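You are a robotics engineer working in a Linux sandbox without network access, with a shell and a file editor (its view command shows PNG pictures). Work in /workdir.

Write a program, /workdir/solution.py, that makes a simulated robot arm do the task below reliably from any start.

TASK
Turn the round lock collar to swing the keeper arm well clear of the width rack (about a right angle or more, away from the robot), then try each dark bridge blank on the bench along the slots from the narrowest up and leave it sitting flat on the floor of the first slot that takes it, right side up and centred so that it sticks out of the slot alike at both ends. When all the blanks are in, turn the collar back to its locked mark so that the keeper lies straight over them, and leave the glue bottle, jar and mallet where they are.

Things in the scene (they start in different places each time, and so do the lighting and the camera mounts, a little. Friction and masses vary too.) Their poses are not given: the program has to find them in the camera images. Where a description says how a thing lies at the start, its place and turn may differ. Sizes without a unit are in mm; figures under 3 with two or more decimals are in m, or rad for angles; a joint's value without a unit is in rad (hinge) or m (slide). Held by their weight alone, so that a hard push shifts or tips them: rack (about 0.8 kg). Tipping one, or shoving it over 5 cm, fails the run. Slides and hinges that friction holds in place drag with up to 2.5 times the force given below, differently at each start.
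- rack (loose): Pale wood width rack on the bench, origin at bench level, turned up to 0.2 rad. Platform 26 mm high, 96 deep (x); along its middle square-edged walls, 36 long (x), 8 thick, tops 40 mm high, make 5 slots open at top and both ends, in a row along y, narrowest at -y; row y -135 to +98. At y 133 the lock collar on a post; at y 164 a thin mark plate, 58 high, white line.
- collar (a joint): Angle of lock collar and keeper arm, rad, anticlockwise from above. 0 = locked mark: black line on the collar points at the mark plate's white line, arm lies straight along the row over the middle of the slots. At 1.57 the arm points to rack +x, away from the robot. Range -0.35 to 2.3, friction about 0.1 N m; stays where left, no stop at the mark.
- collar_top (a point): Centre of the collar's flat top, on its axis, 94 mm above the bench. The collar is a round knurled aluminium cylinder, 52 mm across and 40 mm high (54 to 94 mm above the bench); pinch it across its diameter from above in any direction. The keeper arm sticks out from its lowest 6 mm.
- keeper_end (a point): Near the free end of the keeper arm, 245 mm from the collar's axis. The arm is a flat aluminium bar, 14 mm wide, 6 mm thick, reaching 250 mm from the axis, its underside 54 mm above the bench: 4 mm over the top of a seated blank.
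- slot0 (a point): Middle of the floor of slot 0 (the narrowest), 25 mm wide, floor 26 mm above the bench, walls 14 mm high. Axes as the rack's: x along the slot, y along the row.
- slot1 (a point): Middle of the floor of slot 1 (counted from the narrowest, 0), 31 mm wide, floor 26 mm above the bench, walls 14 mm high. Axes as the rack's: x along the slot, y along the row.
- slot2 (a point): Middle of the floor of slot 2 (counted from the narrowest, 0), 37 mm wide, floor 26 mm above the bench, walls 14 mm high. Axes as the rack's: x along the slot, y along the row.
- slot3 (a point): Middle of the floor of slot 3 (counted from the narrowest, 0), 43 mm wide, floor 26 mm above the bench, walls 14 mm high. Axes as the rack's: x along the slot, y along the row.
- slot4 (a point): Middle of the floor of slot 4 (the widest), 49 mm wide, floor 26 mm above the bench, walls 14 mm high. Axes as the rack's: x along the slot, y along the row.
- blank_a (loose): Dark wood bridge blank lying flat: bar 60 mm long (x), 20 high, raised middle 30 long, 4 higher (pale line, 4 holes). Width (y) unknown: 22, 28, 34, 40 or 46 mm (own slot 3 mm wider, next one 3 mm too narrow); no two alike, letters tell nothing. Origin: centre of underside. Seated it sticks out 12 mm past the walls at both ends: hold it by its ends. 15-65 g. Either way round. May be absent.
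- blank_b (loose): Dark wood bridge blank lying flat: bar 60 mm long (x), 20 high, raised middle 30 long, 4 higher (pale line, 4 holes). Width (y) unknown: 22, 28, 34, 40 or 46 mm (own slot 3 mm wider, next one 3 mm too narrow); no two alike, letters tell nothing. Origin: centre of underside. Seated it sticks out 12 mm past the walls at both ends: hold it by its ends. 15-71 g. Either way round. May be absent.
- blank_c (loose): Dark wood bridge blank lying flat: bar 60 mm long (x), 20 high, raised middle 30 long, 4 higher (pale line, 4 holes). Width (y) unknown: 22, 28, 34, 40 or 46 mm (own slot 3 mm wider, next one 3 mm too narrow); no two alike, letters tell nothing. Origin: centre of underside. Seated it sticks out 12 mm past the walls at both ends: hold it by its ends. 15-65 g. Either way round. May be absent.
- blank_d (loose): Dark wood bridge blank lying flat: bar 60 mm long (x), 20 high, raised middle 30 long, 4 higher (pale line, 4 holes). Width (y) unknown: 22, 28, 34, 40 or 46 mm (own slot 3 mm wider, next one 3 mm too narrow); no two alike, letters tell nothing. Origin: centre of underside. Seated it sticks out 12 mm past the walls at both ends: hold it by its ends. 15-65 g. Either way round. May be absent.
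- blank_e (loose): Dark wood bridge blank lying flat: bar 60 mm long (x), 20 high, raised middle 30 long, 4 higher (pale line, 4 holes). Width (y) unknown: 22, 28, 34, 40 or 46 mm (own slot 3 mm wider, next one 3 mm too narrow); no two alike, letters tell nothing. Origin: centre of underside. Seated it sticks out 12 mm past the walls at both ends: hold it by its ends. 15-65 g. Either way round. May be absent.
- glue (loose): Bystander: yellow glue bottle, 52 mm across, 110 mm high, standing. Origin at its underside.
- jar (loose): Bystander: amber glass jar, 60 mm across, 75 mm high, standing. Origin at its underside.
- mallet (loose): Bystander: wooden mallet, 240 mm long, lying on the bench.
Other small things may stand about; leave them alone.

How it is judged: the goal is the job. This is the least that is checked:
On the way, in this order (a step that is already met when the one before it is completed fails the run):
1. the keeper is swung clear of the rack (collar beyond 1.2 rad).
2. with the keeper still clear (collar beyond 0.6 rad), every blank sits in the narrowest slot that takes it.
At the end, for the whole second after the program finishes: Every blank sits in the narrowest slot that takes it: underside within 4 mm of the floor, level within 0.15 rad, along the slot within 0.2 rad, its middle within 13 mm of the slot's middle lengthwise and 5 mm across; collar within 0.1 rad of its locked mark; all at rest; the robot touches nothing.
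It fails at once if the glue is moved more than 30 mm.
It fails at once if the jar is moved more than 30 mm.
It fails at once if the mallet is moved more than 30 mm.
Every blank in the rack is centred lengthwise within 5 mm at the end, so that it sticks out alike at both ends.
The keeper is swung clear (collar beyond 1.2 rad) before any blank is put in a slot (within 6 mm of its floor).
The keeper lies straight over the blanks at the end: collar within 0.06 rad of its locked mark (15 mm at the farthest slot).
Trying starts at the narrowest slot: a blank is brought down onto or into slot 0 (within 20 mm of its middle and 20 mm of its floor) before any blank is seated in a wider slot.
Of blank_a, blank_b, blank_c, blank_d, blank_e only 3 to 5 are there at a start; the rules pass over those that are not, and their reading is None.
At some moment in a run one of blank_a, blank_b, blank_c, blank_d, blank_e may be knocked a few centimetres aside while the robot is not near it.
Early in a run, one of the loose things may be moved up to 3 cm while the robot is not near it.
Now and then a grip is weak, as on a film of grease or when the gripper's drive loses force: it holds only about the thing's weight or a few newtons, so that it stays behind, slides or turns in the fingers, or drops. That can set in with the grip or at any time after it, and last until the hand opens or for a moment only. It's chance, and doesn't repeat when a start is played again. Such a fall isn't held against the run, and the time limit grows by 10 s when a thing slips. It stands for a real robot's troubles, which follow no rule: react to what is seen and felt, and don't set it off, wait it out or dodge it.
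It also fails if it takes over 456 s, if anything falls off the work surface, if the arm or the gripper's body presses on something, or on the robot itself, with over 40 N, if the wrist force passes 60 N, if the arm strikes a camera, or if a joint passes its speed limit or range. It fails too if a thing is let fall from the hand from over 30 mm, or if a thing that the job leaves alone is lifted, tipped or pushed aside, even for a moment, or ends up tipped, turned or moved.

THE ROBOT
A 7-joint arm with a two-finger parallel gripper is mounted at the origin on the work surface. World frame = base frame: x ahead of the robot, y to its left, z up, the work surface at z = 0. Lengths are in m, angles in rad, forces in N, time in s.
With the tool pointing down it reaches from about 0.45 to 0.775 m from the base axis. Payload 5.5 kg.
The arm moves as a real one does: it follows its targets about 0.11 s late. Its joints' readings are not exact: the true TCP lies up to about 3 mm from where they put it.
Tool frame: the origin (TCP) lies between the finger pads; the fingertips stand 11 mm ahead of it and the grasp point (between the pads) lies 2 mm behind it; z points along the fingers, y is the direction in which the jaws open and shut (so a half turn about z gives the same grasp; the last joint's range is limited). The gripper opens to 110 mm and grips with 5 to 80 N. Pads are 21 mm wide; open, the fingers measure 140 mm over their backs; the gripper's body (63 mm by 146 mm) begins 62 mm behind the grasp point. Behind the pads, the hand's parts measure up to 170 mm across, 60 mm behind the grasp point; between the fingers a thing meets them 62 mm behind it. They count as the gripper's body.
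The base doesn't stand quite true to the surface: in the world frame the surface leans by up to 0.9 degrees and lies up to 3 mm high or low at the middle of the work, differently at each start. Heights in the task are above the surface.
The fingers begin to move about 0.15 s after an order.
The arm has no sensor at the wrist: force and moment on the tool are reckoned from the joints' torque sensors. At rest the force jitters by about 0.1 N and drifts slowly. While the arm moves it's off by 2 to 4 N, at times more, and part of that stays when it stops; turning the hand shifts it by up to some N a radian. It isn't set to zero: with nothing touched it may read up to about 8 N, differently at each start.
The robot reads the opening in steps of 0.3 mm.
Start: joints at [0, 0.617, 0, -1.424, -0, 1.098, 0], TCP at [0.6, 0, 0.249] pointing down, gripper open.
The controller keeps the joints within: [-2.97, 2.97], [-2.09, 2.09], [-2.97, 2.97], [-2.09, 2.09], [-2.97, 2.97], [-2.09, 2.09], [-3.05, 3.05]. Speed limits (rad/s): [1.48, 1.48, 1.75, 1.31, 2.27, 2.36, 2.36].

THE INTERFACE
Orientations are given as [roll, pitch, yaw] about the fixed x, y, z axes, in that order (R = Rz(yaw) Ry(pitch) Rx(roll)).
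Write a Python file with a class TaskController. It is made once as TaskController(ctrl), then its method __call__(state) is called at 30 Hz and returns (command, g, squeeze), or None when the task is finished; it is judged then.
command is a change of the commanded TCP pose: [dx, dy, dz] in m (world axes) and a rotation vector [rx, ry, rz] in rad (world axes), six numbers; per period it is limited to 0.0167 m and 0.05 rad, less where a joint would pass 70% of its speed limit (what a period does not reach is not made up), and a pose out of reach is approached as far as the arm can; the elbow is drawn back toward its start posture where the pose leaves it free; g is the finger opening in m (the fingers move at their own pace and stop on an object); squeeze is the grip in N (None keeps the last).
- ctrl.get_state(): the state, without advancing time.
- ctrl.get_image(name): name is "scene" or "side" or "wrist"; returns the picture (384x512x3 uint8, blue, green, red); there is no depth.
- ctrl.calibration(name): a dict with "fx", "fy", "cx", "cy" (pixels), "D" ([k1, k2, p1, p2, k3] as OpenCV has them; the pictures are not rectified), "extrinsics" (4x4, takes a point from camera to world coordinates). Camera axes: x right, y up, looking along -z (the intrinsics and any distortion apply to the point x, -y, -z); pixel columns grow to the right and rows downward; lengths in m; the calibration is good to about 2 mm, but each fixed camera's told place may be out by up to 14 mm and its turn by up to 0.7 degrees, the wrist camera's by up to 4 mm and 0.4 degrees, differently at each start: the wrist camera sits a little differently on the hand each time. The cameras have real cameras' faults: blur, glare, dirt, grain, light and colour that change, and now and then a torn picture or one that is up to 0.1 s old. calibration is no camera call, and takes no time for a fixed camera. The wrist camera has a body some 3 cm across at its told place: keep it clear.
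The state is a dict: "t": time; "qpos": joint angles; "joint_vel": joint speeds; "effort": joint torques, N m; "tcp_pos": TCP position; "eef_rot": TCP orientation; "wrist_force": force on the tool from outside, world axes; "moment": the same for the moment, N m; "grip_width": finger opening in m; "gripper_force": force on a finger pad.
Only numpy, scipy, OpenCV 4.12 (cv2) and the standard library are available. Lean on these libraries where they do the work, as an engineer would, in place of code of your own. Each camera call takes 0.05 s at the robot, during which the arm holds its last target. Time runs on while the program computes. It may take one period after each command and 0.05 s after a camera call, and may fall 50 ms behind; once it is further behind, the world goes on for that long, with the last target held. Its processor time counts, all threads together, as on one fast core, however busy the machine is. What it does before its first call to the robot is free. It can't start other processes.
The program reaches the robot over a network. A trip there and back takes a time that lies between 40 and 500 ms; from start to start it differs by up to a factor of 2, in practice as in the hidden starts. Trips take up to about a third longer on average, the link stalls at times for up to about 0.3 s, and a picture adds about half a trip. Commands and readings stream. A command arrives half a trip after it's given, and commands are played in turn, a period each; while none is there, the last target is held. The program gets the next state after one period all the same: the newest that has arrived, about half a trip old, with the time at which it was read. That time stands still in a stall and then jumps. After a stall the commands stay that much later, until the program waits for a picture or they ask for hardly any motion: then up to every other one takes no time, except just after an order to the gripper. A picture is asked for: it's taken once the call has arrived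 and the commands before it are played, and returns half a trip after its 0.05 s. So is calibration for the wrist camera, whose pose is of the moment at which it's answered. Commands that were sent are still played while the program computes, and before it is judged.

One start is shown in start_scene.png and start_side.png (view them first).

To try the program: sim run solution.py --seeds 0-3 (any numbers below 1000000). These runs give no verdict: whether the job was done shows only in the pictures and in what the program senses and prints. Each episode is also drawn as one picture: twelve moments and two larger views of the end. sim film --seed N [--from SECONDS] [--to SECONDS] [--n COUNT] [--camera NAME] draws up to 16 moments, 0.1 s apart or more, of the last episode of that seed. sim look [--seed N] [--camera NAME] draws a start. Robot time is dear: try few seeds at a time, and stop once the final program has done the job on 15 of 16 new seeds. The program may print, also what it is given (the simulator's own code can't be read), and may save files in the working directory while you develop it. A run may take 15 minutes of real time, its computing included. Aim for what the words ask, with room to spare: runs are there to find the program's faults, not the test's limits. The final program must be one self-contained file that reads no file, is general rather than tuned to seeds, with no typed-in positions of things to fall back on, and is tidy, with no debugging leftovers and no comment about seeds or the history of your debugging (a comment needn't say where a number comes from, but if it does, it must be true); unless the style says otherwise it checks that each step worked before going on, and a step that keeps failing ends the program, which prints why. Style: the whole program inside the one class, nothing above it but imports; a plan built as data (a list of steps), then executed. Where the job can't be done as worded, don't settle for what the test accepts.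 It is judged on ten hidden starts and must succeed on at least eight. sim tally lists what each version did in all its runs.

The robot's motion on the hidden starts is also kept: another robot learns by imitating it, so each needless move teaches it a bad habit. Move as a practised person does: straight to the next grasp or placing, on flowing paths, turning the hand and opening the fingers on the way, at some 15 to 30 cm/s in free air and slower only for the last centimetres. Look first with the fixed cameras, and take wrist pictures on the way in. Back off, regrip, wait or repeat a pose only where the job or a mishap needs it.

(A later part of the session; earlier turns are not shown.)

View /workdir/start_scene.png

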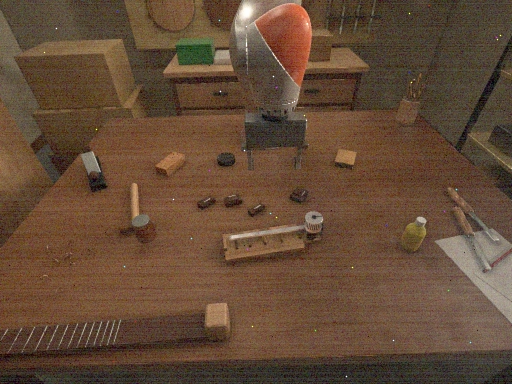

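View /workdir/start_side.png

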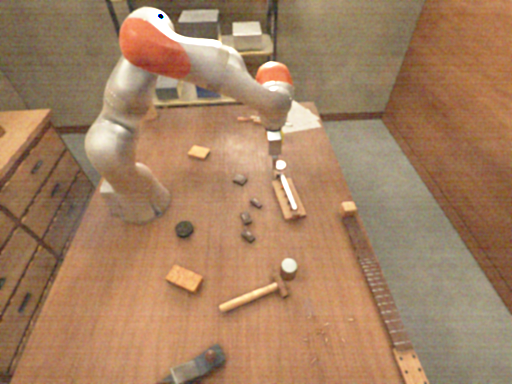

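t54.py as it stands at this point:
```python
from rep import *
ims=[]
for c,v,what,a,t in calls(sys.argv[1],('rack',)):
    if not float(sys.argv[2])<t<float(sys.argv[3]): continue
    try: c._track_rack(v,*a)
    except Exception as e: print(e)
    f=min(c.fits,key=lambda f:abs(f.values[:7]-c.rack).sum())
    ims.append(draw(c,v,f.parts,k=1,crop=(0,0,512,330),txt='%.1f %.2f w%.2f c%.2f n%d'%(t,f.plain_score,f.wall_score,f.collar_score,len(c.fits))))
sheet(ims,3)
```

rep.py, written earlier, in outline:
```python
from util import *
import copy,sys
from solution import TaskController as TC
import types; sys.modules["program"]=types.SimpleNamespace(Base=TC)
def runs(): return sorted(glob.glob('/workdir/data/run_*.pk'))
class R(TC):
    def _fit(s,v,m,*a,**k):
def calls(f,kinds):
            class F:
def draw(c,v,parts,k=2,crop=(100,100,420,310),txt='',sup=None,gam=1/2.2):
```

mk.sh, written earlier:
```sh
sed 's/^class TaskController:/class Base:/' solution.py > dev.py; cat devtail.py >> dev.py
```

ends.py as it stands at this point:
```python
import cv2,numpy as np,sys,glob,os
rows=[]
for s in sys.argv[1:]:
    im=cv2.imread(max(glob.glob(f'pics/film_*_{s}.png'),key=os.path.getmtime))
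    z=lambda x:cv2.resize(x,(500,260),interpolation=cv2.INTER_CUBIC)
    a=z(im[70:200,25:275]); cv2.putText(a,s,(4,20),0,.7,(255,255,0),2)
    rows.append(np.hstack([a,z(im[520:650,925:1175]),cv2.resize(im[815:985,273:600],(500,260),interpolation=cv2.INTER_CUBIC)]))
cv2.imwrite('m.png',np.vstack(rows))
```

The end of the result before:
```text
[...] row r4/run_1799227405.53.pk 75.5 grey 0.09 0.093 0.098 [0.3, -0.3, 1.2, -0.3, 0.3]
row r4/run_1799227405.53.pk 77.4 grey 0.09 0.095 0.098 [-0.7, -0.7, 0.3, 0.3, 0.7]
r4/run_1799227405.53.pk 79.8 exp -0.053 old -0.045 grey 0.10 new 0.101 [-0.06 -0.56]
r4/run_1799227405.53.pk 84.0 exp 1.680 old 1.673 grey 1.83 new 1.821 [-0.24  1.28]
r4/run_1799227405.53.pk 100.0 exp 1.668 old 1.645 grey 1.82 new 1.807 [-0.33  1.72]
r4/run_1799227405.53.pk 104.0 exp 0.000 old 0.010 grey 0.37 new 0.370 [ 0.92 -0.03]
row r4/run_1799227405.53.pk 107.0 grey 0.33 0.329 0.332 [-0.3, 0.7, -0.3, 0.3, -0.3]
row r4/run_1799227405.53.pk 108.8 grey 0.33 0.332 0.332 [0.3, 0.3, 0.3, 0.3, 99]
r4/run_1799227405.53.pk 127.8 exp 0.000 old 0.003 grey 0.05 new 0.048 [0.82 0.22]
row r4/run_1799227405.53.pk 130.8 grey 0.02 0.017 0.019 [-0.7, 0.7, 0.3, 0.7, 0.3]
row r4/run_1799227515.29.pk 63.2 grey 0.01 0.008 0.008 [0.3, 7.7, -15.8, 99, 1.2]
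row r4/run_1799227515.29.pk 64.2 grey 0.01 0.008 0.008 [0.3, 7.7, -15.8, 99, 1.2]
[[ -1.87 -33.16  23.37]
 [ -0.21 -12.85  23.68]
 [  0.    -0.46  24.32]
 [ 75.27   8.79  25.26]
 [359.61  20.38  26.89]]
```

```bash
cd /workdir && sed -i 's/reopenings/repairs/' offtail.py; sh mk.sh; cat dev.py offtail.py > off.py; sed -i 's/im\[815:985,273:600\],(500,260)/im[690:910,100:560],(544,260)/' ends.py; sim run dev.py --seeds 506 | grep -v "drawn\|identify\|in hand\|try\|rack d"; sim run off.py --seeds 509-510 | grep -v "drawn\|identify\|in hand\|try\|rack d"; python3 ends.py 506 509 510
```

View /workdir/m.png

```text
seed 506: ran (91.18 s, 3.79 s of it while the program computed)
  peaks (forces smoothed over 0.04 s; joint_speed as a share of its limit): {'wrist_N': 19.89, 'joint_speed': 0.56}
  printed:
      4.7   keeper 0.212 [-0.7 -0.5]
      6.2   keeper 0.21 [-0.3 -0.6]
      9.6   keeper 1.672 [-2.   1.3]
     19.2   in slot 0 [ 0.1 -0.7] fz 0.5
     29.5   in slot 2 [-0.2  0.9] fz 0.9
     38.0   in slot 1 [-0.4  0.4] fz 1.6
     45.5   in slot 3 [-0.5  0.2] fz 1.3
     54.4   in slot 4 [0.2 0.5] fz -0.1
     55.9   keeper 1.671 [-0.1 -0.4]
     59.9   keeper 0.017 [0.9 0.3]
     63.0   keeper 0.018 [-0.1 -0.7]
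     63.0   row 0 1.2 0.015
     63.0   row 2 0.7 0.015
     63.0   row 1 9.2 0.015
     63.0   row 3 0.3 0.015
     63.0   row 4 0.7 0.015
    63.0 s, withdraw and check the row: blanks off centre in slots [1]
     64.6   keeper 0.014 [0.3 1. ]
     64.6   row 0 -0.3 0.014
     64.6   row 2 -0.3 0.014
     64.6   row 1 7.7 0.014
     64.6   row 3 0.3 0.014
     64.6   row 4 -0.3 0.014
     66.8   keeper 0.019 [-0.1  0.1]
     70.8   keeper 1.672 [-0.2 -0.1]
     78.6   in slot 1 [-0.3 -0. ] fz 0.1
     80.7   keeper 1.667 [ 0.2 -0.6]
     84.9   keeper 0.013 [1.1 0.3]
     86.0   keeper -0.002 [ 0.1 -0.4]
     89.0   keeper -0.001 [-0.1 -0.9]
     89.0   row 0 1.2 -0.006
     89.0   row 2 -0.3 -0.006
     89.0   row 3 1.2 -0.006
     89.0   row 4 0.7 -0.006
     89.0   row 1 -0.3 -0.006
    done: slots [0, 1, 2, 3, 4] filled, collar at -0.006 rad
    saved data/run_1799227737.03.pk
1 run
seed 509: ran (98.26 s, 2.49 s of it while the program computed)
  peaks (forces smoothed over 0.04 s; joint_speed as a share of its limit): {'wrist_N': 24.34, 'joint_speed': 0.57}
  printed:
      4.1   keeper 0.1 [ 0.  -0.7]
      5.5   keeper 0.105 [-0.5 -0.7]
      8.6   keeper 1.675 [ 1.5 -0.3]
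     18.8 FORCE 1 0.007
     29.8   in slot 0 [-0.4 -0.2] fz 1.2
     35.7 FORCE 2 -0.016
     46.3   in slot 4 [-0.4  0.3] fz 2.9
     52.9 FORCE 3 0.026
     56.6   keeper 1.689 [ 0.  -0.2]
     60.3   keeper 0.01 [-0.5 -0.3]
     61.3   keeper -0.003 [-0.1 -0.1]
     64.0   keeper -0.023 [1.9 0.8]
     64.0   row 1 7.2 0.013
     64.0   row 0 0.3 0.013
     64.0   row 2 -15.2 0.013
     64.0   row 4 1.2 0.013
     64.0   row 3 inf 0.013
    64.0 s, withdraw and check the row: blanks off centre in slots [1, 2, 3]
     65.1   keeper 0.013 [ 0.2 -0.6]
     65.1   row 1 7.7 0.013
     65.1   row 0 0.3 0.013
     65.1   row 2 -15.2 0.013
     65.1   row 4 0.7 0.013
     65.1   row 3 inf 0.013
     66.7   keeper 0.014 [-0.1 -0.6]
     70.4   keeper 1.678 [ 0.2 -0.4]
     77.3   in slot 1 [-0.6  0.6] fz 3.7
     82.8   in slot 2 [-0.8  0.8] fz 0.6
     88.5   in slot 3 [-0.7  0.6] fz 2.0
     90.2   keeper 1.693 [ 0.  -0.3]
     93.9   keeper 0.009 [-0.3 -0.4]
     96.7   keeper -0.027 [1.5 0.4]
     96.7   row 0 0.3 -0.022
     96.7   row 4 0.7 -0.022
     96.7   row 1 0.3 -0.022
     96.7   row 2 0.7 -0.022
     96.7   row 3 -0.3 -0.022
    done: slots [0, 1, 2, 3, 4] filled, collar at -0.022 rad
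    saved data/run_1799227803.43.pk
seed 510: ran (121.77 s, 2.46 s of it while the program computed)
  peaks (forces smoothed over 0.04 s; joint_speed as a share of its limit): {'wrist_N': 25.64, 'joint_speed': 0.56}
  printed:
      4.2   keeper 0.078 [-0.3 -1.2]
      5.5   keeper 0.085 [-0.2 -1.3]
      8.6   keeper 1.666 [-0.3 -0.5]
     19.1 FORCE 2 0.007
    25.5 s, seat blank 2: the grip has gone weak
     37.6   in slot 3 [-0.5  1.3] fz 2.1
     44.2 FORCE 0 -0.016
     57.4   in slot 4 [-0.3 -0.5] fz -0.9
     63.6 FORCE 1 0.026
     67.5   keeper 1.67 [-0.4 -0.7]
     71.2   keeper 0.006 [ 0.  -0.9]
     73.9   keeper -0.009 [ 0.4 -0.4]
     73.9   row 2 6.8 -0.011
     73.9   row 3 -0.3 -0.011
     73.9   row 0 -17.2 -0.011
     73.9   row 4 0.7 -0.011
     73.9   row 1 -18.8 -0.011
    73.9 s, withdraw and check the row: blanks off centre in slots [2, 0, 1]
     74.9   keeper -0.009 [-0.1  0.2]
     74.9   row 2 6.3 -0.01
     74.9   row 3 -0.3 -0.01
     74.9   row 0 -16.8 -0.01
     74.9   row 4 0.3 -0.01
     74.9   row 1 -18.8 -0.01
     76.5   keeper -0.012 [-0.2 -0.9]
     80.2   keeper 1.674 [-0.8 -0.1]
     82.8 rearrange True 0.026 [0.0014]
    85.3 s, seat any blank left over: the blank has slipped out of the fingers
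     87.2 rearrange True 0.033 [0.0009]
    100.6   in slot 0 [-0.4  0.2] fz 0.2
    106.3   in slot 1 [-0.3  0.2] fz 1.3
    111.7   in slot 2 [-0.5  0.5] fz 0.3
    113.5   keeper 1.683 [-0.5 -0.7]
    117.3   keeper 0.006 [ 0.2 -0.8]
    120.1   keeper -0.009 [0.4 0.2]
    120.1   row 3 -0.3 -0.012
    120.1   row 4 0.3 -0.012
    120.1   row 0 -0.3 -0.012
    120.1   row 1 -0.3 -0.012
    120.1   row 2 -1.2 -0.012
    done: slots [0, 1, 2, 3, 4] filled, collar at -0.012 rad
    saved data/run_1799227819.58.pk
2 run
```

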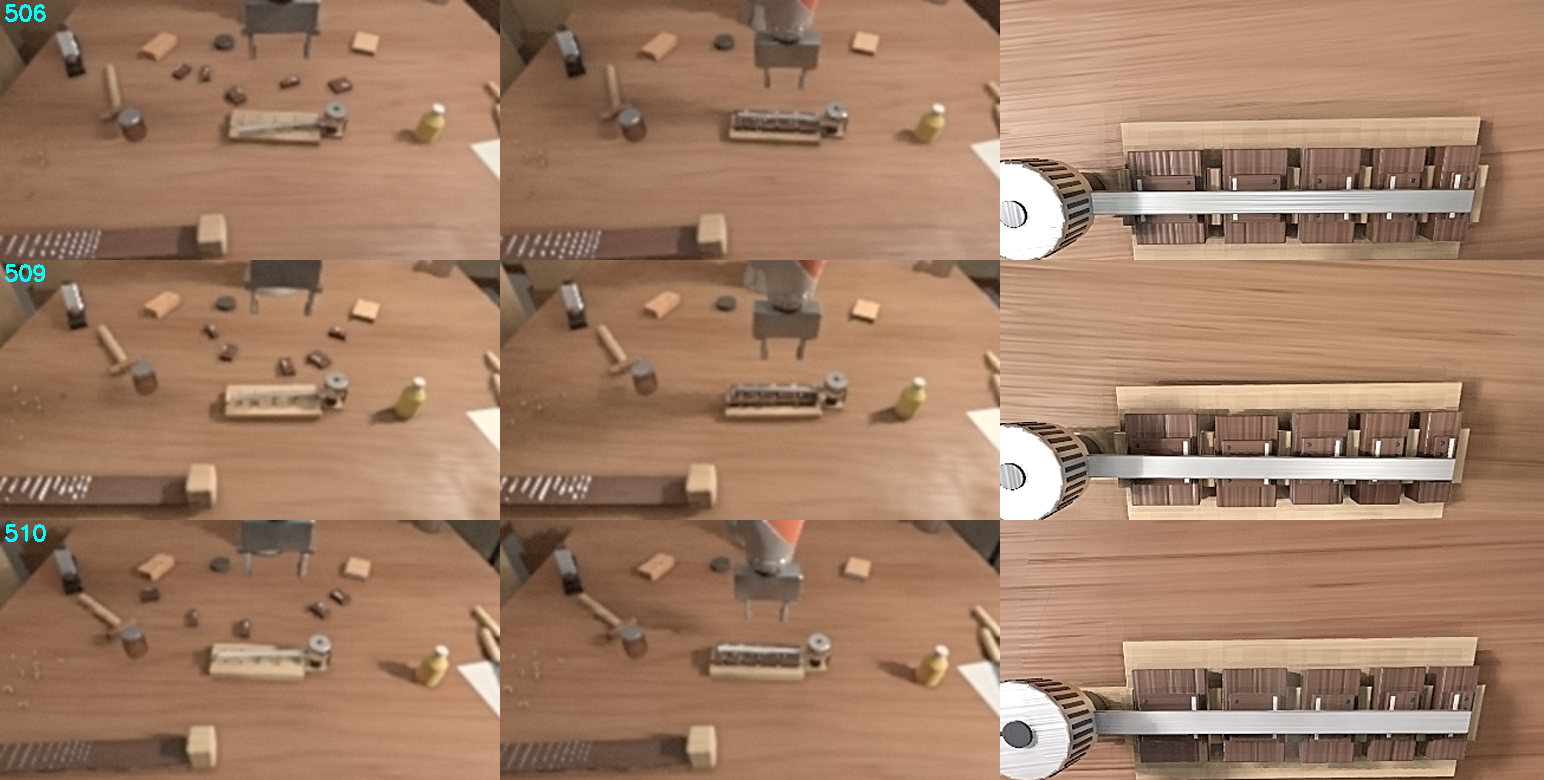

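```bash
cd /workdir && python3 t54.py data/run_1799227803.43.pk 55 100; python3 - <<E
from rep import *
for c,v,what,a,t in calls('data/run_1799227803.43.pk',('rack','keeper')):
    if t<55: continue
    r=c.rack.copy(); (c._track_rack(v,*a) if what=='rack' else c._track_keeper(v)); print('%.1f'%t,what,r[[0,1,3,6]]*1e3,c.rack[[0,1,3,6]]*1e3)
E
```

View /workdir/m.png

```text
56.6 rack [ 672.66   12.81   39.71 1699.73] [ 670.23   12.82   37.23 1687.71]
56.6 keeper [ 670.23   12.82   37.23 1687.71] [ 670.25   12.61   37.23 1689.29]
60.3 keeper [670.25  12.61  37.23   0.  ] [669.73  12.29  37.23   9.61]
60.3 rack [669.73  12.29  37.23   9.61] [675.78  12.76  82.78 -35.87]
61.3 keeper [675.78  12.76  82.78   0.  ] [675.72  12.65  82.78  -2.77]
61.3 rack [675.72  12.65  82.78  -2.77] [676.92  12.87  92.01 -11.92]
64.0 keeper [676.92  12.87  92.01 -11.92] [678.83  13.63  92.01 -22.92]
64.0 rack [678.83  13.63  92.01 -22.92] [673.99  14.16  56.09  13.05]
65.1 keeper [673.99  14.16  56.09  13.05] [674.19  13.59  56.09  12.85]
65.1 rack [674.19  13.59  56.09  12.85] [674.12  14.04  55.92  13.14]
66.7 rack [674.12  14.04  55.92  13.14] [673.25  13.16  59.66  13.23]
66.7 keeper [673.25  13.16  59.66  13.23] [673.14  12.59  59.66  14.43]
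70.4 keeper [ 673.14   12.59   59.66 1680.  ] [ 673.35   12.15   59.66 1678.16]
75.2 rack [ 673.35   12.15   59.66 1678.16] [ 673.6    13.11   49.48 1678.16]
80.7 rack [ 673.6    13.11   49.48 1678.16] [ 673.54   13.14   53.67 1678.16]
86.4 rack [ 673.54   13.14   53.67 1678.16] [ 671.78   12.88   44.85 1692.12]
90.2 rack [ 671.78   12.88   44.85 1692.12] [ 669.7    13.32   39.95 1690.82]
90.2 keeper [ 669.7    13.32   39.95 1690.82] [ 669.71   13.05   39.95 1692.91]
93.9 keeper [669.71  13.05  39.95   0.  ] [669.41  12.63  39.95   8.6 ]
93.9 rack [669.41  12.63  39.95   8.6 ] [672.98  13.22  65.18 -18.72]
96.7 keeper [672.98  13.22  65.18 -18.72] [674.47  13.64  65.18 -26.6 ]
96.7 rack [674.47  13.64  65.18 -26.6 ] [673.91  13.95  61.25 -22.44]
```

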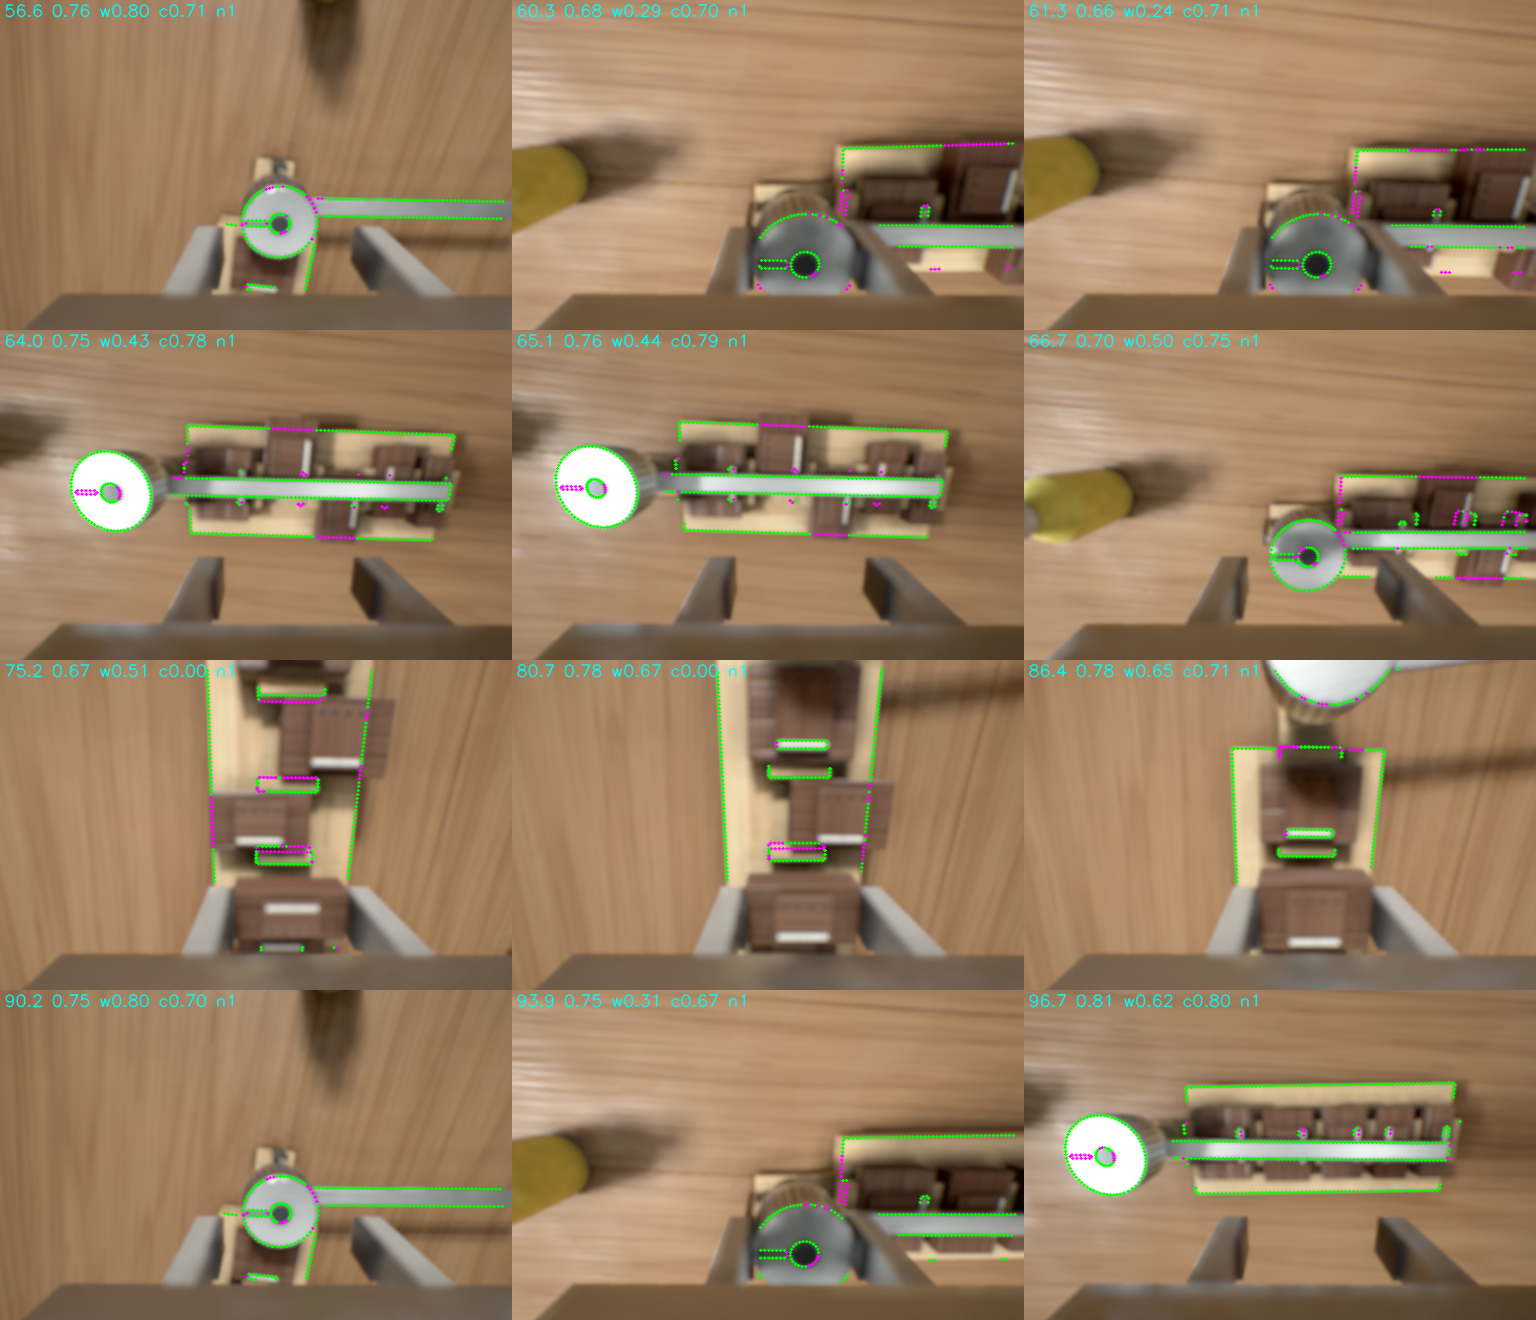

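```bash
cd /workdir && python3 -m pyflakes solution.py; awk 'length>110{print FILENAME": "FNR}' solution.py; grep -n "dbg\|seed\|_withdraw\|reopenings" solution.py; diff prev.py solution.py | grep '^>' | head -150; md5sum solution.py; sim run solution.py --seeds 600-603 | grep -v drawn; python3 ends.py 600 601 602 603
```

View /workdir/m.png

```text
>     ATTEMPTS, REPAIRS = 8, 3
>         self.repairs = 0                            # times that the last check has called for more work
>         plan += [("look for overlooked blanks", self._recheck_bench, ()), *self._closing_steps()]
>     def _closing_steps(self):
>         return [("seat any blank left over", self._seat_leftovers, ()),
>                 ("lock the keeper", self._turn_collar, (0.0,)),
>                 ("withdraw and check the row", self._check_row, ())]
> 
>         """Works through the plan. A step may return further steps, which then come next."""
>         while plan:
>             name, step, args = plan.pop(0)
>                     plan[:0] = (yield from step(*args)) or []
>                 if has_room and blank.upright and blank.lift in (0, self.FLOOR):
>     def _check_row(self):
>         """Withdraws to above the row. Returns the steps that put right a knocked blank or a skew keeper."""
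>         aside = 0.02 * ((self.attempt + self.repairs) % 3)
>         lookout = self._apply(self._frame(*self.rack[:6]), np.array([-0.04, 0.02 - aside, 0.14]))
>         yield from self._travel(np.r_[lookout, self.pose[3], 0, 0])
>         view = yield from self._look()
>         self._track_keeper(view)
>         self._track_rack(view)
>         skew = abs(self.rack[6]) > 0.035            # then it also hides the blanks' ends
>         astray = [slot for slot in self.seated if not skew and abs(self._shift_in_slot(view, slot)) > 0.0035]
>         if not skew and not astray:
>             return []
>         if not self.attempt or self.repairs == self.REPAIRS:    # a second look rules out glare
>             raise self.Setback("the keeper lies askew" if skew else f"blanks off centre in slots {astray}")
>         self.repairs += 1
>         for slot in astray:
>             self._unseat(slot)
>         reopen = [("swing the keeper clear again", self._turn_collar, (self.KEEPER_OPEN,))] if astray else []
>         return reopen + self._closing_steps()
>     def _unseat(self, slot):
>         """Counts the slot's blank as waiting again. It has been gauged, so no other slot is tried."""
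>         blank = self.Blank(self._frame(*self.rack[:6]) @ self.seated.pop(slot), self.WIDTHS[slot], False)
>         blank.lift, blank.scores = self.FLOOR, np.zeros((len(self.WIDTHS), 2))
>         blank.refused = set(range(len(self.SLOT_Y))) - {slot}
>         self.blanks.append(blank)
> 
>         rises = {0: (0, 0.006), self.FLOOR: (0, 0.009)}.get(blank.lift, (-0.006, 0, 0.006, 0.012))
>         on_rack = [slab((-48, 48), (-135, 98), 26), slab((-30, 30), (98, 166), 26)]
>         on_rack += [slab((-18, 18), (y, y + 8), 40) for y in self.WALL_Y_MM]
>     def _search_keeper(self, view):
>         """The collar angle at which a grey strip runs over the wood; the expected one if none stands out."""
>         angles, radii = np.arange(-0.4, 2.35, 0.01), np.arange(0.036, 0.245, 0.004)
>         lanes = np.array([-0.014, -0.003, 0.003, 0.014])
>         collar = self._frame(*self.rack[:6]) @ self._frame(y=self.COLLAR_Y)
>         visible = self._visible(view, self._hand_parts(view))
>         contrasts = []
>         for angle in angles:
>             strip = (view, 0.06, lanes, -radii, collar @ self._frame(yaw=angle))
>             left, *middle, right = np.log(self._plan_view(*strip) + 0.01) @ np.float32([1, 0, -1])
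>             seen = self._plan_view(*strip, visible).min(axis=0)
>             contrast = np.clip(np.minimum(*middle) - np.maximum(left, right), -0.1, 0.5)
>             contrasts.append(contrast @ seen / (seen.sum() + 5))
>         contrasts = ndimage.gaussian_filter1d(contrasts, 2)
>         return angles[contrasts.argmax()] if contrasts.max() > 0.13 else self.rack[6]
> 
>         """Updates the collar's angle and place from the keeper arm and the black line."""
>         def model(values):
>             rack = self.rack + [*values[:2], 0, 0, 0, 0, values[2]]
>             return hand + self._keeper_parts(view, rack, (0, *values[3:]), rim=False)
> 
>         prior = [0, 0, self._search_keeper(view) - self.rack[6], 0, 0]
>         fit = self._fit(view, model, prior, [0.002, 0.002, 0.03, 0.7, 0.4], (4, 2.5, 2))
>         line, arm = [fit.support[fit.part == len(hand) + number] for number in (1, 4)]
>         if line.sum() / (len(line) + 2) + arm.sum() / (len(arm) + 15) < 0.45:
>         self.rack[[0, 1, 6]] += fit.values[:3]
>             lift = self._likely_lift(point[:2])
>             lift = blank.lift if lift and not blank.lost else lift
> 
>     def _shift_in_slot(self, view, slot):
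>         """How far off centre the slot's blank lies, going by its two ends. Infinite if neither shows.
> 
>         An end is where the picture turns darker and, unlike at a shadow's edge, redder.
>         """
>         cell = 0.0005
>         xs = cell * np.arange(-130, 131)
>         ys = self.SLOT_Y[slot] + np.linspace(-1, 1, 21) * (self.WIDTHS[slot] / 2 - 0.003)
>         strip = (view, self.FLOOR + 0.02, xs, ys, self._frame(*self.rack[:6]))
>         _, green, red = np.median(np.log(self._plan_view(*strip) + 0.004), axis=1).T
>         seen = self._plan_view(*strip, self._visible(view, self._keeper_parts(view, self.rack))).min(axis=1)
>         rise = ndimage.gaussian_filter1d(20 * (red - green) - 3 * green, 2.7, order=1)
>         rise *= ndimage.minimum_filter1d(seen, 15)
>         length = round(self.BLANK_LENGTH / cell) - 3    # blur eats into the dark ends
>         ends = np.maximum(rise[:-length], 0) + np.maximum(-rise[length:], 0)
>         best = ends.argmax()
>         return (xs[best] + xs[best + length]) / 2 if ends[best] > 0.45 else np.inf
3472671490c2bb77d517a50ca43d8976  solution.py
seed 600: ran (58.46 s, 2.12 s of it while the program computed)
  peaks (forces smoothed over 0.04 s; joint_speed as a share of its limit): {'wrist_N': 26.83, 'joint_speed': 0.56}
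  printed:
    done: slots [1, 3, 4] filled, collar at -0.008 rad
seed 601: ran (34.81 s, 1.43 s of it while the program computed)
  peaks (forces smoothed over 0.04 s; joint_speed as a share of its limit): {'wrist_N': 24.23, 'joint_speed': 0.55}
  printed:
    33.4 s, seat any blank left over: fewer than three blanks have been found
    33.4 s, seat any blank left over: fewer than three blanks have been found
    33.4 s, seat any blank left over: fewer than three blanks have been found
    33.4 s, seat any blank left over: fewer than three blanks have been found
    33.4 s, seat any blank left over: fewer than three blanks have been found
    33.4 s, seat any blank left over: fewer than three blanks have been found
    33.4 s, seat any blank left over: fewer than three blanks have been found
    33.4 s, seat any blank left over: fewer than three blanks have been found
    giving up: 'seat any blank left over' failed 8 times
seed 602: ran (58.79 s, 1.6 s of it while the program computed)
  peaks (forces smoothed over 0.04 s; joint_speed as a share of its limit): {'wrist_N': 27.5, 'joint_speed': 0.57}
  printed:
    done: slots [1, 2, 4] filled, collar at -0.008 rad
seed 603: ran (65.65 s, 2.05 s of it while the program computed)
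  peaks (forces smoothed over 0.04 s; joint_speed as a share of its limit): {'wrist_N': 27.0, 'joint_speed': 0.56}
  printed:
    16.4 s, seat blank 1: the grip has gone weak
    24.6 s, seat blank 1: the blank has shifted in the fingers
    done: slots [0, 3, 4] filled, collar at -0.015 rad
4 run
```

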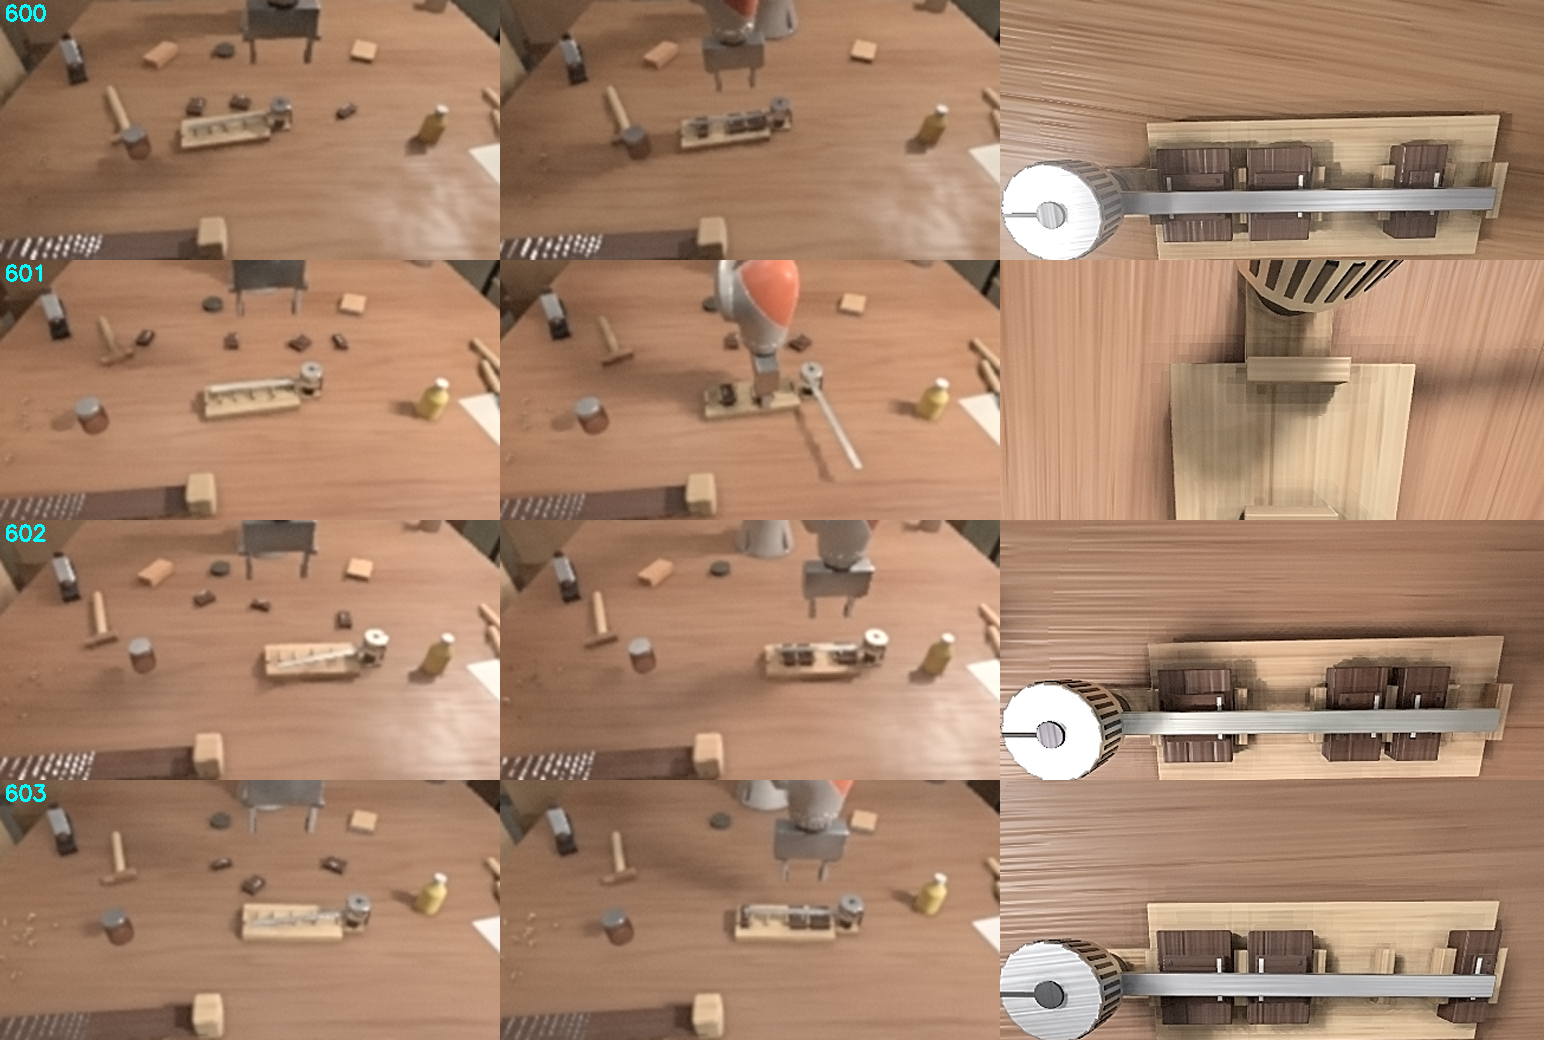

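```bash
cd /workdir && mv data/run_*.pk r4/; sim run dev.py --seeds 601 | grep -v "drawn"; sed -n '/def _find_blanks/,/seeing blanks close up/p' solution.py; cat t30.py t45.py
```

```text
seed 601: ran (34.88 s, 1.52 s of it while the program computed)
  peaks (forces smoothed over 0.04 s; joint_speed as a share of its limit): {'wrist_N': 23.94, 'joint_speed': 0.55}
  printed:
      4.3   rack d [-0.5  1.1 -0.9 -0.7 -0.1  0.1  1.4] abs [  3.2   2.2 -10.6] 0.79
      4.3   keeper -0.017 [-0.1 -0.7]
      5.8   rack d [-0.1  0.5 -0.4 -0.3 -0.  -0.   0.3] abs [  2.8   2.2 -10.6] 0.73
      5.8   keeper -0.016 [-0.  -0.7]
      9.1   keeper 1.684 [-0.5  0.3]
     11.8 identify True [0.4355 0.2418 0.0001] 0.028 -> 0.028 0.0 (2.14, 0.88)
     15.8   in hand True 0.028 [  0.  -0. -18.] [ -0.2  -0.1 -18.9] (3.48, 0.88)
     15.8   rack d [ 1.2 -0.3 -0.1  1.8  0.6 -0.1  0. ] abs [  2.7   2.7 -10.8] 0.73
     17.2   try 0 0.0 False False [22.8]
     18.7   try 1 0.0 True True [1.8]
     20.0   in slot 1 [-0.1 -0.2] fz 1.4
     22.7 identify True [ 0.3938 -0.3754  0.0068] 0.034 -> 0.04 0.0 (1.79, 0.33)
     26.5   in hand True 0.04 [ -0.   -0.  -18.1] [ -0.1  -0.1 -16.9] (2.73, 0.65)
     26.5   rack d [-0.   0.2  0.1 -0.5  0.5 -0.   0. ] abs [  2.8   3.3 -10.8] 0.85
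     27.3   try 0 -0.0025 False False [22.3]
     29.4   try 2 0.0 False False [20.8]
     31.1   try 3 0.0 True True [0.3]
     32.3   in slot 3 [-0.1  0.2] fz 0.9
    33.4 s, seat any blank left over: fewer than three blanks have been found
    33.4 s, seat any blank left over: fewer than three blanks have been found
    33.4 s, seat any blank left over: fewer than three blanks have been found
    33.4 s, seat any blank left over: fewer than three blanks have been found
    33.4 s, seat any blank left over: fewer than three blanks have been found
    33.4 s, seat any blank left over: fewer than three blanks have been found
    33.4 s, seat any blank left over: fewer than three blanks have been found
    33.4 s, seat any blank left over: fewer than three blanks have been found
    giving up: 'seat any blank left over' failed 8 times
    saved data/run_1799227924.55.pk
1 run
    def _find_blanks(self, fixed, wrist=None):
        """Blanks on the open bench: spots that are dark in all the pictures that show them."""
        xs, ys = self._bench_grid()
        views, layers, shares = fixed + ([wrist] if wrist else []), [], []
        for view in views:
            visible = self._visible(view, self._hand_parts(view) + self._rack_parts(view, self.rack))
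            seen = self._plan_view(view, 0.02, xs, ys, image=visible)
            layers.append(np.clip(self._darkness(view, xs, ys), 0, 0.7) * seen)
            shares.append(cv2.GaussianBlur(seen, (0, 0), 5))
        dark = sum(cv2.GaussianBlur(layer, (0, 0), 5) * share for layer, share in zip(layers, shares))
        dark /= 0.2 + sum(share ** 2 for share in shares)
        peaks = np.argwhere((dark == ndimage.maximum_filter(dark, 25)) & (dark > 0.22))
        to_rack = np.linalg.inv(self._frame(*self.rack[:6]))
        blanks = []
        for i, j in sorted(peaks, key=lambda peak: -dark[tuple(peak)]):
            spot = np.array([xs[i], ys[j]])
            x, y, _ = self._apply(to_rack, np.r_[spot, 0])
            taken = [(self.bottle, 0.075), (self.jar, 0.055), *((other, 0.03) for other in self.dismissed),
                     *((point[:2], 0.03) for point in self.clutter),
                     *((blank.frame[:2, 3], 0.035) for blank in blanks)]
            if (not 0.41 < np.hypot(*spot) < 0.78 or not (36 <= i < len(xs) - 36 and 36 <= j < len(ys) - 36)
                    or (abs(x) < 0.074 and -0.165 < y < 0.185)
                    or any(np.hypot(*(spot - other)) < radius for other, radius in taken)):
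                continue
            showing = [k for k, share in enumerate(shares) if share[i, j] > 0.6][:2] or [0, 1]
            patches = [layers[k][i - 36:i + 37, j - 36:j + 37] for k in showing]
            likeness, yaw, width, offset = self._match_silhouette([views[k] for k in showing], patches, spot)
            faint = dark[i, j] * likeness < 0.2
            mallet_head = faint and (np.hypot(*(self.clutter[:, :2] - spot).T) < 0.07).any()
            from_bottle = np.hypot(*(spot + offset - self.bottle))      # whose shadow is dark too
            if likeness > 0.5 and from_bottle > 0.075 and not mallet_head:
                frame = self._frame(*spot + offset, self._bench_height(spot), yaw)
                blanks.append(self.Blank(frame, width, faint or from_bottle < 0.11))
        return blanks

    def _match_silhouette(self, views, patches, spot):
        """Likeness, yaw, width and offset of the blank that best explains the dark patches."""
        best = (-1.0, 0.0, self.WIDTHS[2], np.zeros(2))
        for width, yaw in itertools.product(self.WIDTHS, np.arange(0, np.pi, np.pi / 15)):
            bar = self._box((-30, 30), (-width * 500, width * 500), (0, 20))
            corners = self._apply(self._frame(*spot, 0, yaw), bar)
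            found = []
            for view, patch in zip(views, patches):
                eye = view.camera[:3, 3]
                cast = eye + (corners - eye) * (0.02 - eye[2]) / (corners[:, 2:] - eye[2])
                template = self._stencil((cast[:, :2] - spot) / 0.002, (25, 25))
                template = cv2.GaussianBlur(template, (0, 0), 1.5)
                _, value, _, (j, i) = cv2.minMaxLoc(cv2.matchTemplate(patch, template, cv2.TM_CCOEFF_NORMED))
                found.append((value, i - 11, j - 11))
            likeness = np.mean([value for value, *_ in found])
            if likeness > best[0]:
                best = (likeness, yaw, width, 0.002 * np.array(max(found)[1:]))
        return best

    # ------------------------------------------------------------------ seeing blanks close up
from rep import *
f=sys.argv[1]; rec,log,cams=pickle.load(open(f,'rb'))
c,v,*_=list(calls(f,('rack',)))[-1]; xs,ys=c._bench_grid(); ims=[]
px=lambda p:np.rint((p[...,:2]-[xs[0],ys[0]])[...,::-1]/.002).astype(np.int32)
for r in rec:
    if r['name']=='wrist': continue
    class F:
        get_state=staticmethod(lambda:r['state']); get_image=staticmethod(lambda n:r['raw'])
    c.ctrl=F; v=c._picture(r['name']); im=(c._plan_view(v,.02,xs,ys)**(1/1.8)*255).astype(np.uint8)
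    for p in px(c.bystanders): cv2.circle(im,p,0,(255,0,0))
    cv2.circle(im,px(np.array(list(map(float,sys.argv[2:4])))),18,(0,0,255)); ims.append(cv2.resize(im,None,fx=1.5,fy=1.5))
sheet(ims,2)
s=open('t39.py').read().replace("for f,rec,cams in items():","for f,rec,cams in [('new%d'%k,*pickle.load(open(f,'rb'))[::2]) for k,f in enumerate(runs())]+list(items()):").replace("x.doubtful) for","x.doubtful,round(np.hypot(*(x.frame[:2,3]-b.bottle)),3)) for")
exec(s)
```

```bash
cd /workdir && cat t39.py t42.py; python3 t30.py data/run_1799227924.55.pk 0.44 0.15; python3 - <<E
from rep import *
rec,log,cams=pickle.load(open('data/run_1799227924.55.pk','rb'))
for r in rec:
    for w,d in r['calls'][:1]: print('%.1f'%r['state']['t'],w,[(b.frame[:2,3].round(3).tolist(),b.doubtful,b.misses) for b in d[3]],d[4],d[5])
E
```

View /workdir/m.png

```text
from rep import *
import prev,time
seen=set()
def items():
    for f in sorted(glob.glob('r3/*.pk')+glob.glob('s30*/*.pk')):
        rec,log,cams=pickle.load(open(f,'rb')); c0,*_=next(calls(f,('rack',))); key=tuple(np.round(c0.bottle/.02))+tuple(np.round(c0.jar/.02))
        if key in seen: continue
        seen.add(key); yield f,rec,cams
for f,rec,cams in items():
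    o=[]
    for K in (prev.TaskController,TC):
        class F:
            get_state=staticmethod(lambda:rec[2]['state']); get_image=staticmethod(lambda n:[r['raw'] for r in rec if r['name']==n][0])
        c=K(F); c.cameras=copy.deepcopy(cams); c._read_calibration=lambda n:None; c._true_up_wrist_camera=lambda v:None; t=time.time(); list(c._survey()); o.append(c); t=time.time()-t
    a,b=o; new=[(x.frame[:2,3],x.doubtful) for x in b.blanks if b._distance(x,a.blanks)>.012]
    print(f[-13:],len(a.blanks),len(b.blanks),sum(x.scores is not None for x in a.blanks),sum(x.scores is not None for x in b.blanks),new,[x.frame[:2,3] for x in a.blanks if b._distance(x,b.blanks)>.012],round(t,2),'MOVED' if np.abs(np.r_[a.bottle-b.bottle,a.jar-b.jar]).max()>.006 else '')
exec(open('t39.py').read().split('for f,rec,cams in items')[0])
ims=[]
def items():
    for f in runs():
        rec,log,cams=pickle.load(open(f,'rb')); yield f,rec,cams
for f,rec,cams in items():
    class F:
        get_state=staticmethod(lambda:rec[2]['state']); get_image=staticmethod(lambda n:[r['raw'] for r in rec if r['name']==n][0])
    c=TC(F); c.cameras=copy.deepcopy(cams); c._read_calibration=lambda n:None; c._true_up_wrist_camera=lambda v:None; list(c._survey())
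    xs,ys=c._bench_grid(); im=c._plan_view(c._picture('scene'),.02,xs,ys); im=(np.clip(im/np.median(im[...,2])*.5,0,1)**(1/2)*255).astype(np.uint8); px=lambda p:np.rint((p[...,:2]-[xs[0],ys[0]])[...,::-1]/.002).astype(int)
    for p in px(c.bystanders): cv2.circle(im,p,1,(255,0,0))
    for b in c.blanks: cv2.circle(im,px(b.frame[:2,3]),22,(0,0,255) if b.doubtful else (0,255,0))
    ims.append(cv2.resize(im,None,fx=.7,fy=.7,interpolation=cv2.INTER_AREA))
sheet(ims,5)
1.8 identify [([0.452, 0.23], np.True_, 0), ([0.39, -0.368], np.False_, 0)] [0.71 0.4 ] [ 0.7  -0.42]
4.3 rack [([0.439, 0.24], False, 0), ([0.39, -0.368], np.False_, 0)] [0.71 0.4 ] [ 0.7  -0.42]
5.8 rack [([0.439, 0.24], False, 0), ([0.39, -0.368], np.False_, 0)] [0.71 0.4 ] [ 0.7  -0.42]
9.1 keeper [([0.439, 0.24], False, 0), ([0.39, -0.368], np.False_, 0)] [0.71 0.4 ] [ 0.7  -0.42]
11.8 identify [([0.439, 0.24], False, 0), ([0.39, -0.368], np.False_, 0)] [0.71 0.4 ] [ 0.7  -0.42]
15.8 hand [([0.436, 0.242], False, 0), ([0.39, -0.368], np.False_, 0)] [0.71 0.4 ] [ 0.7  -0.42]
20.0 slot [([0.436, 0.242], False, 0), ([0.39, -0.368], np.False_, 0)] [0.71 0.4 ] [ 0.7  -0.42]
22.7 identify [([0.39, -0.368], np.False_, 0)] [0.71 0.4 ] [ 0.7  -0.42]
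26.5 hand [([0.394, -0.375], False, 0)] [0.71 0.4 ] [ 0.7  -0.42]
32.3 slot [([0.394, -0.375], False, 0)] [0.71 0.4 ] [ 0.7  -0.42]
```

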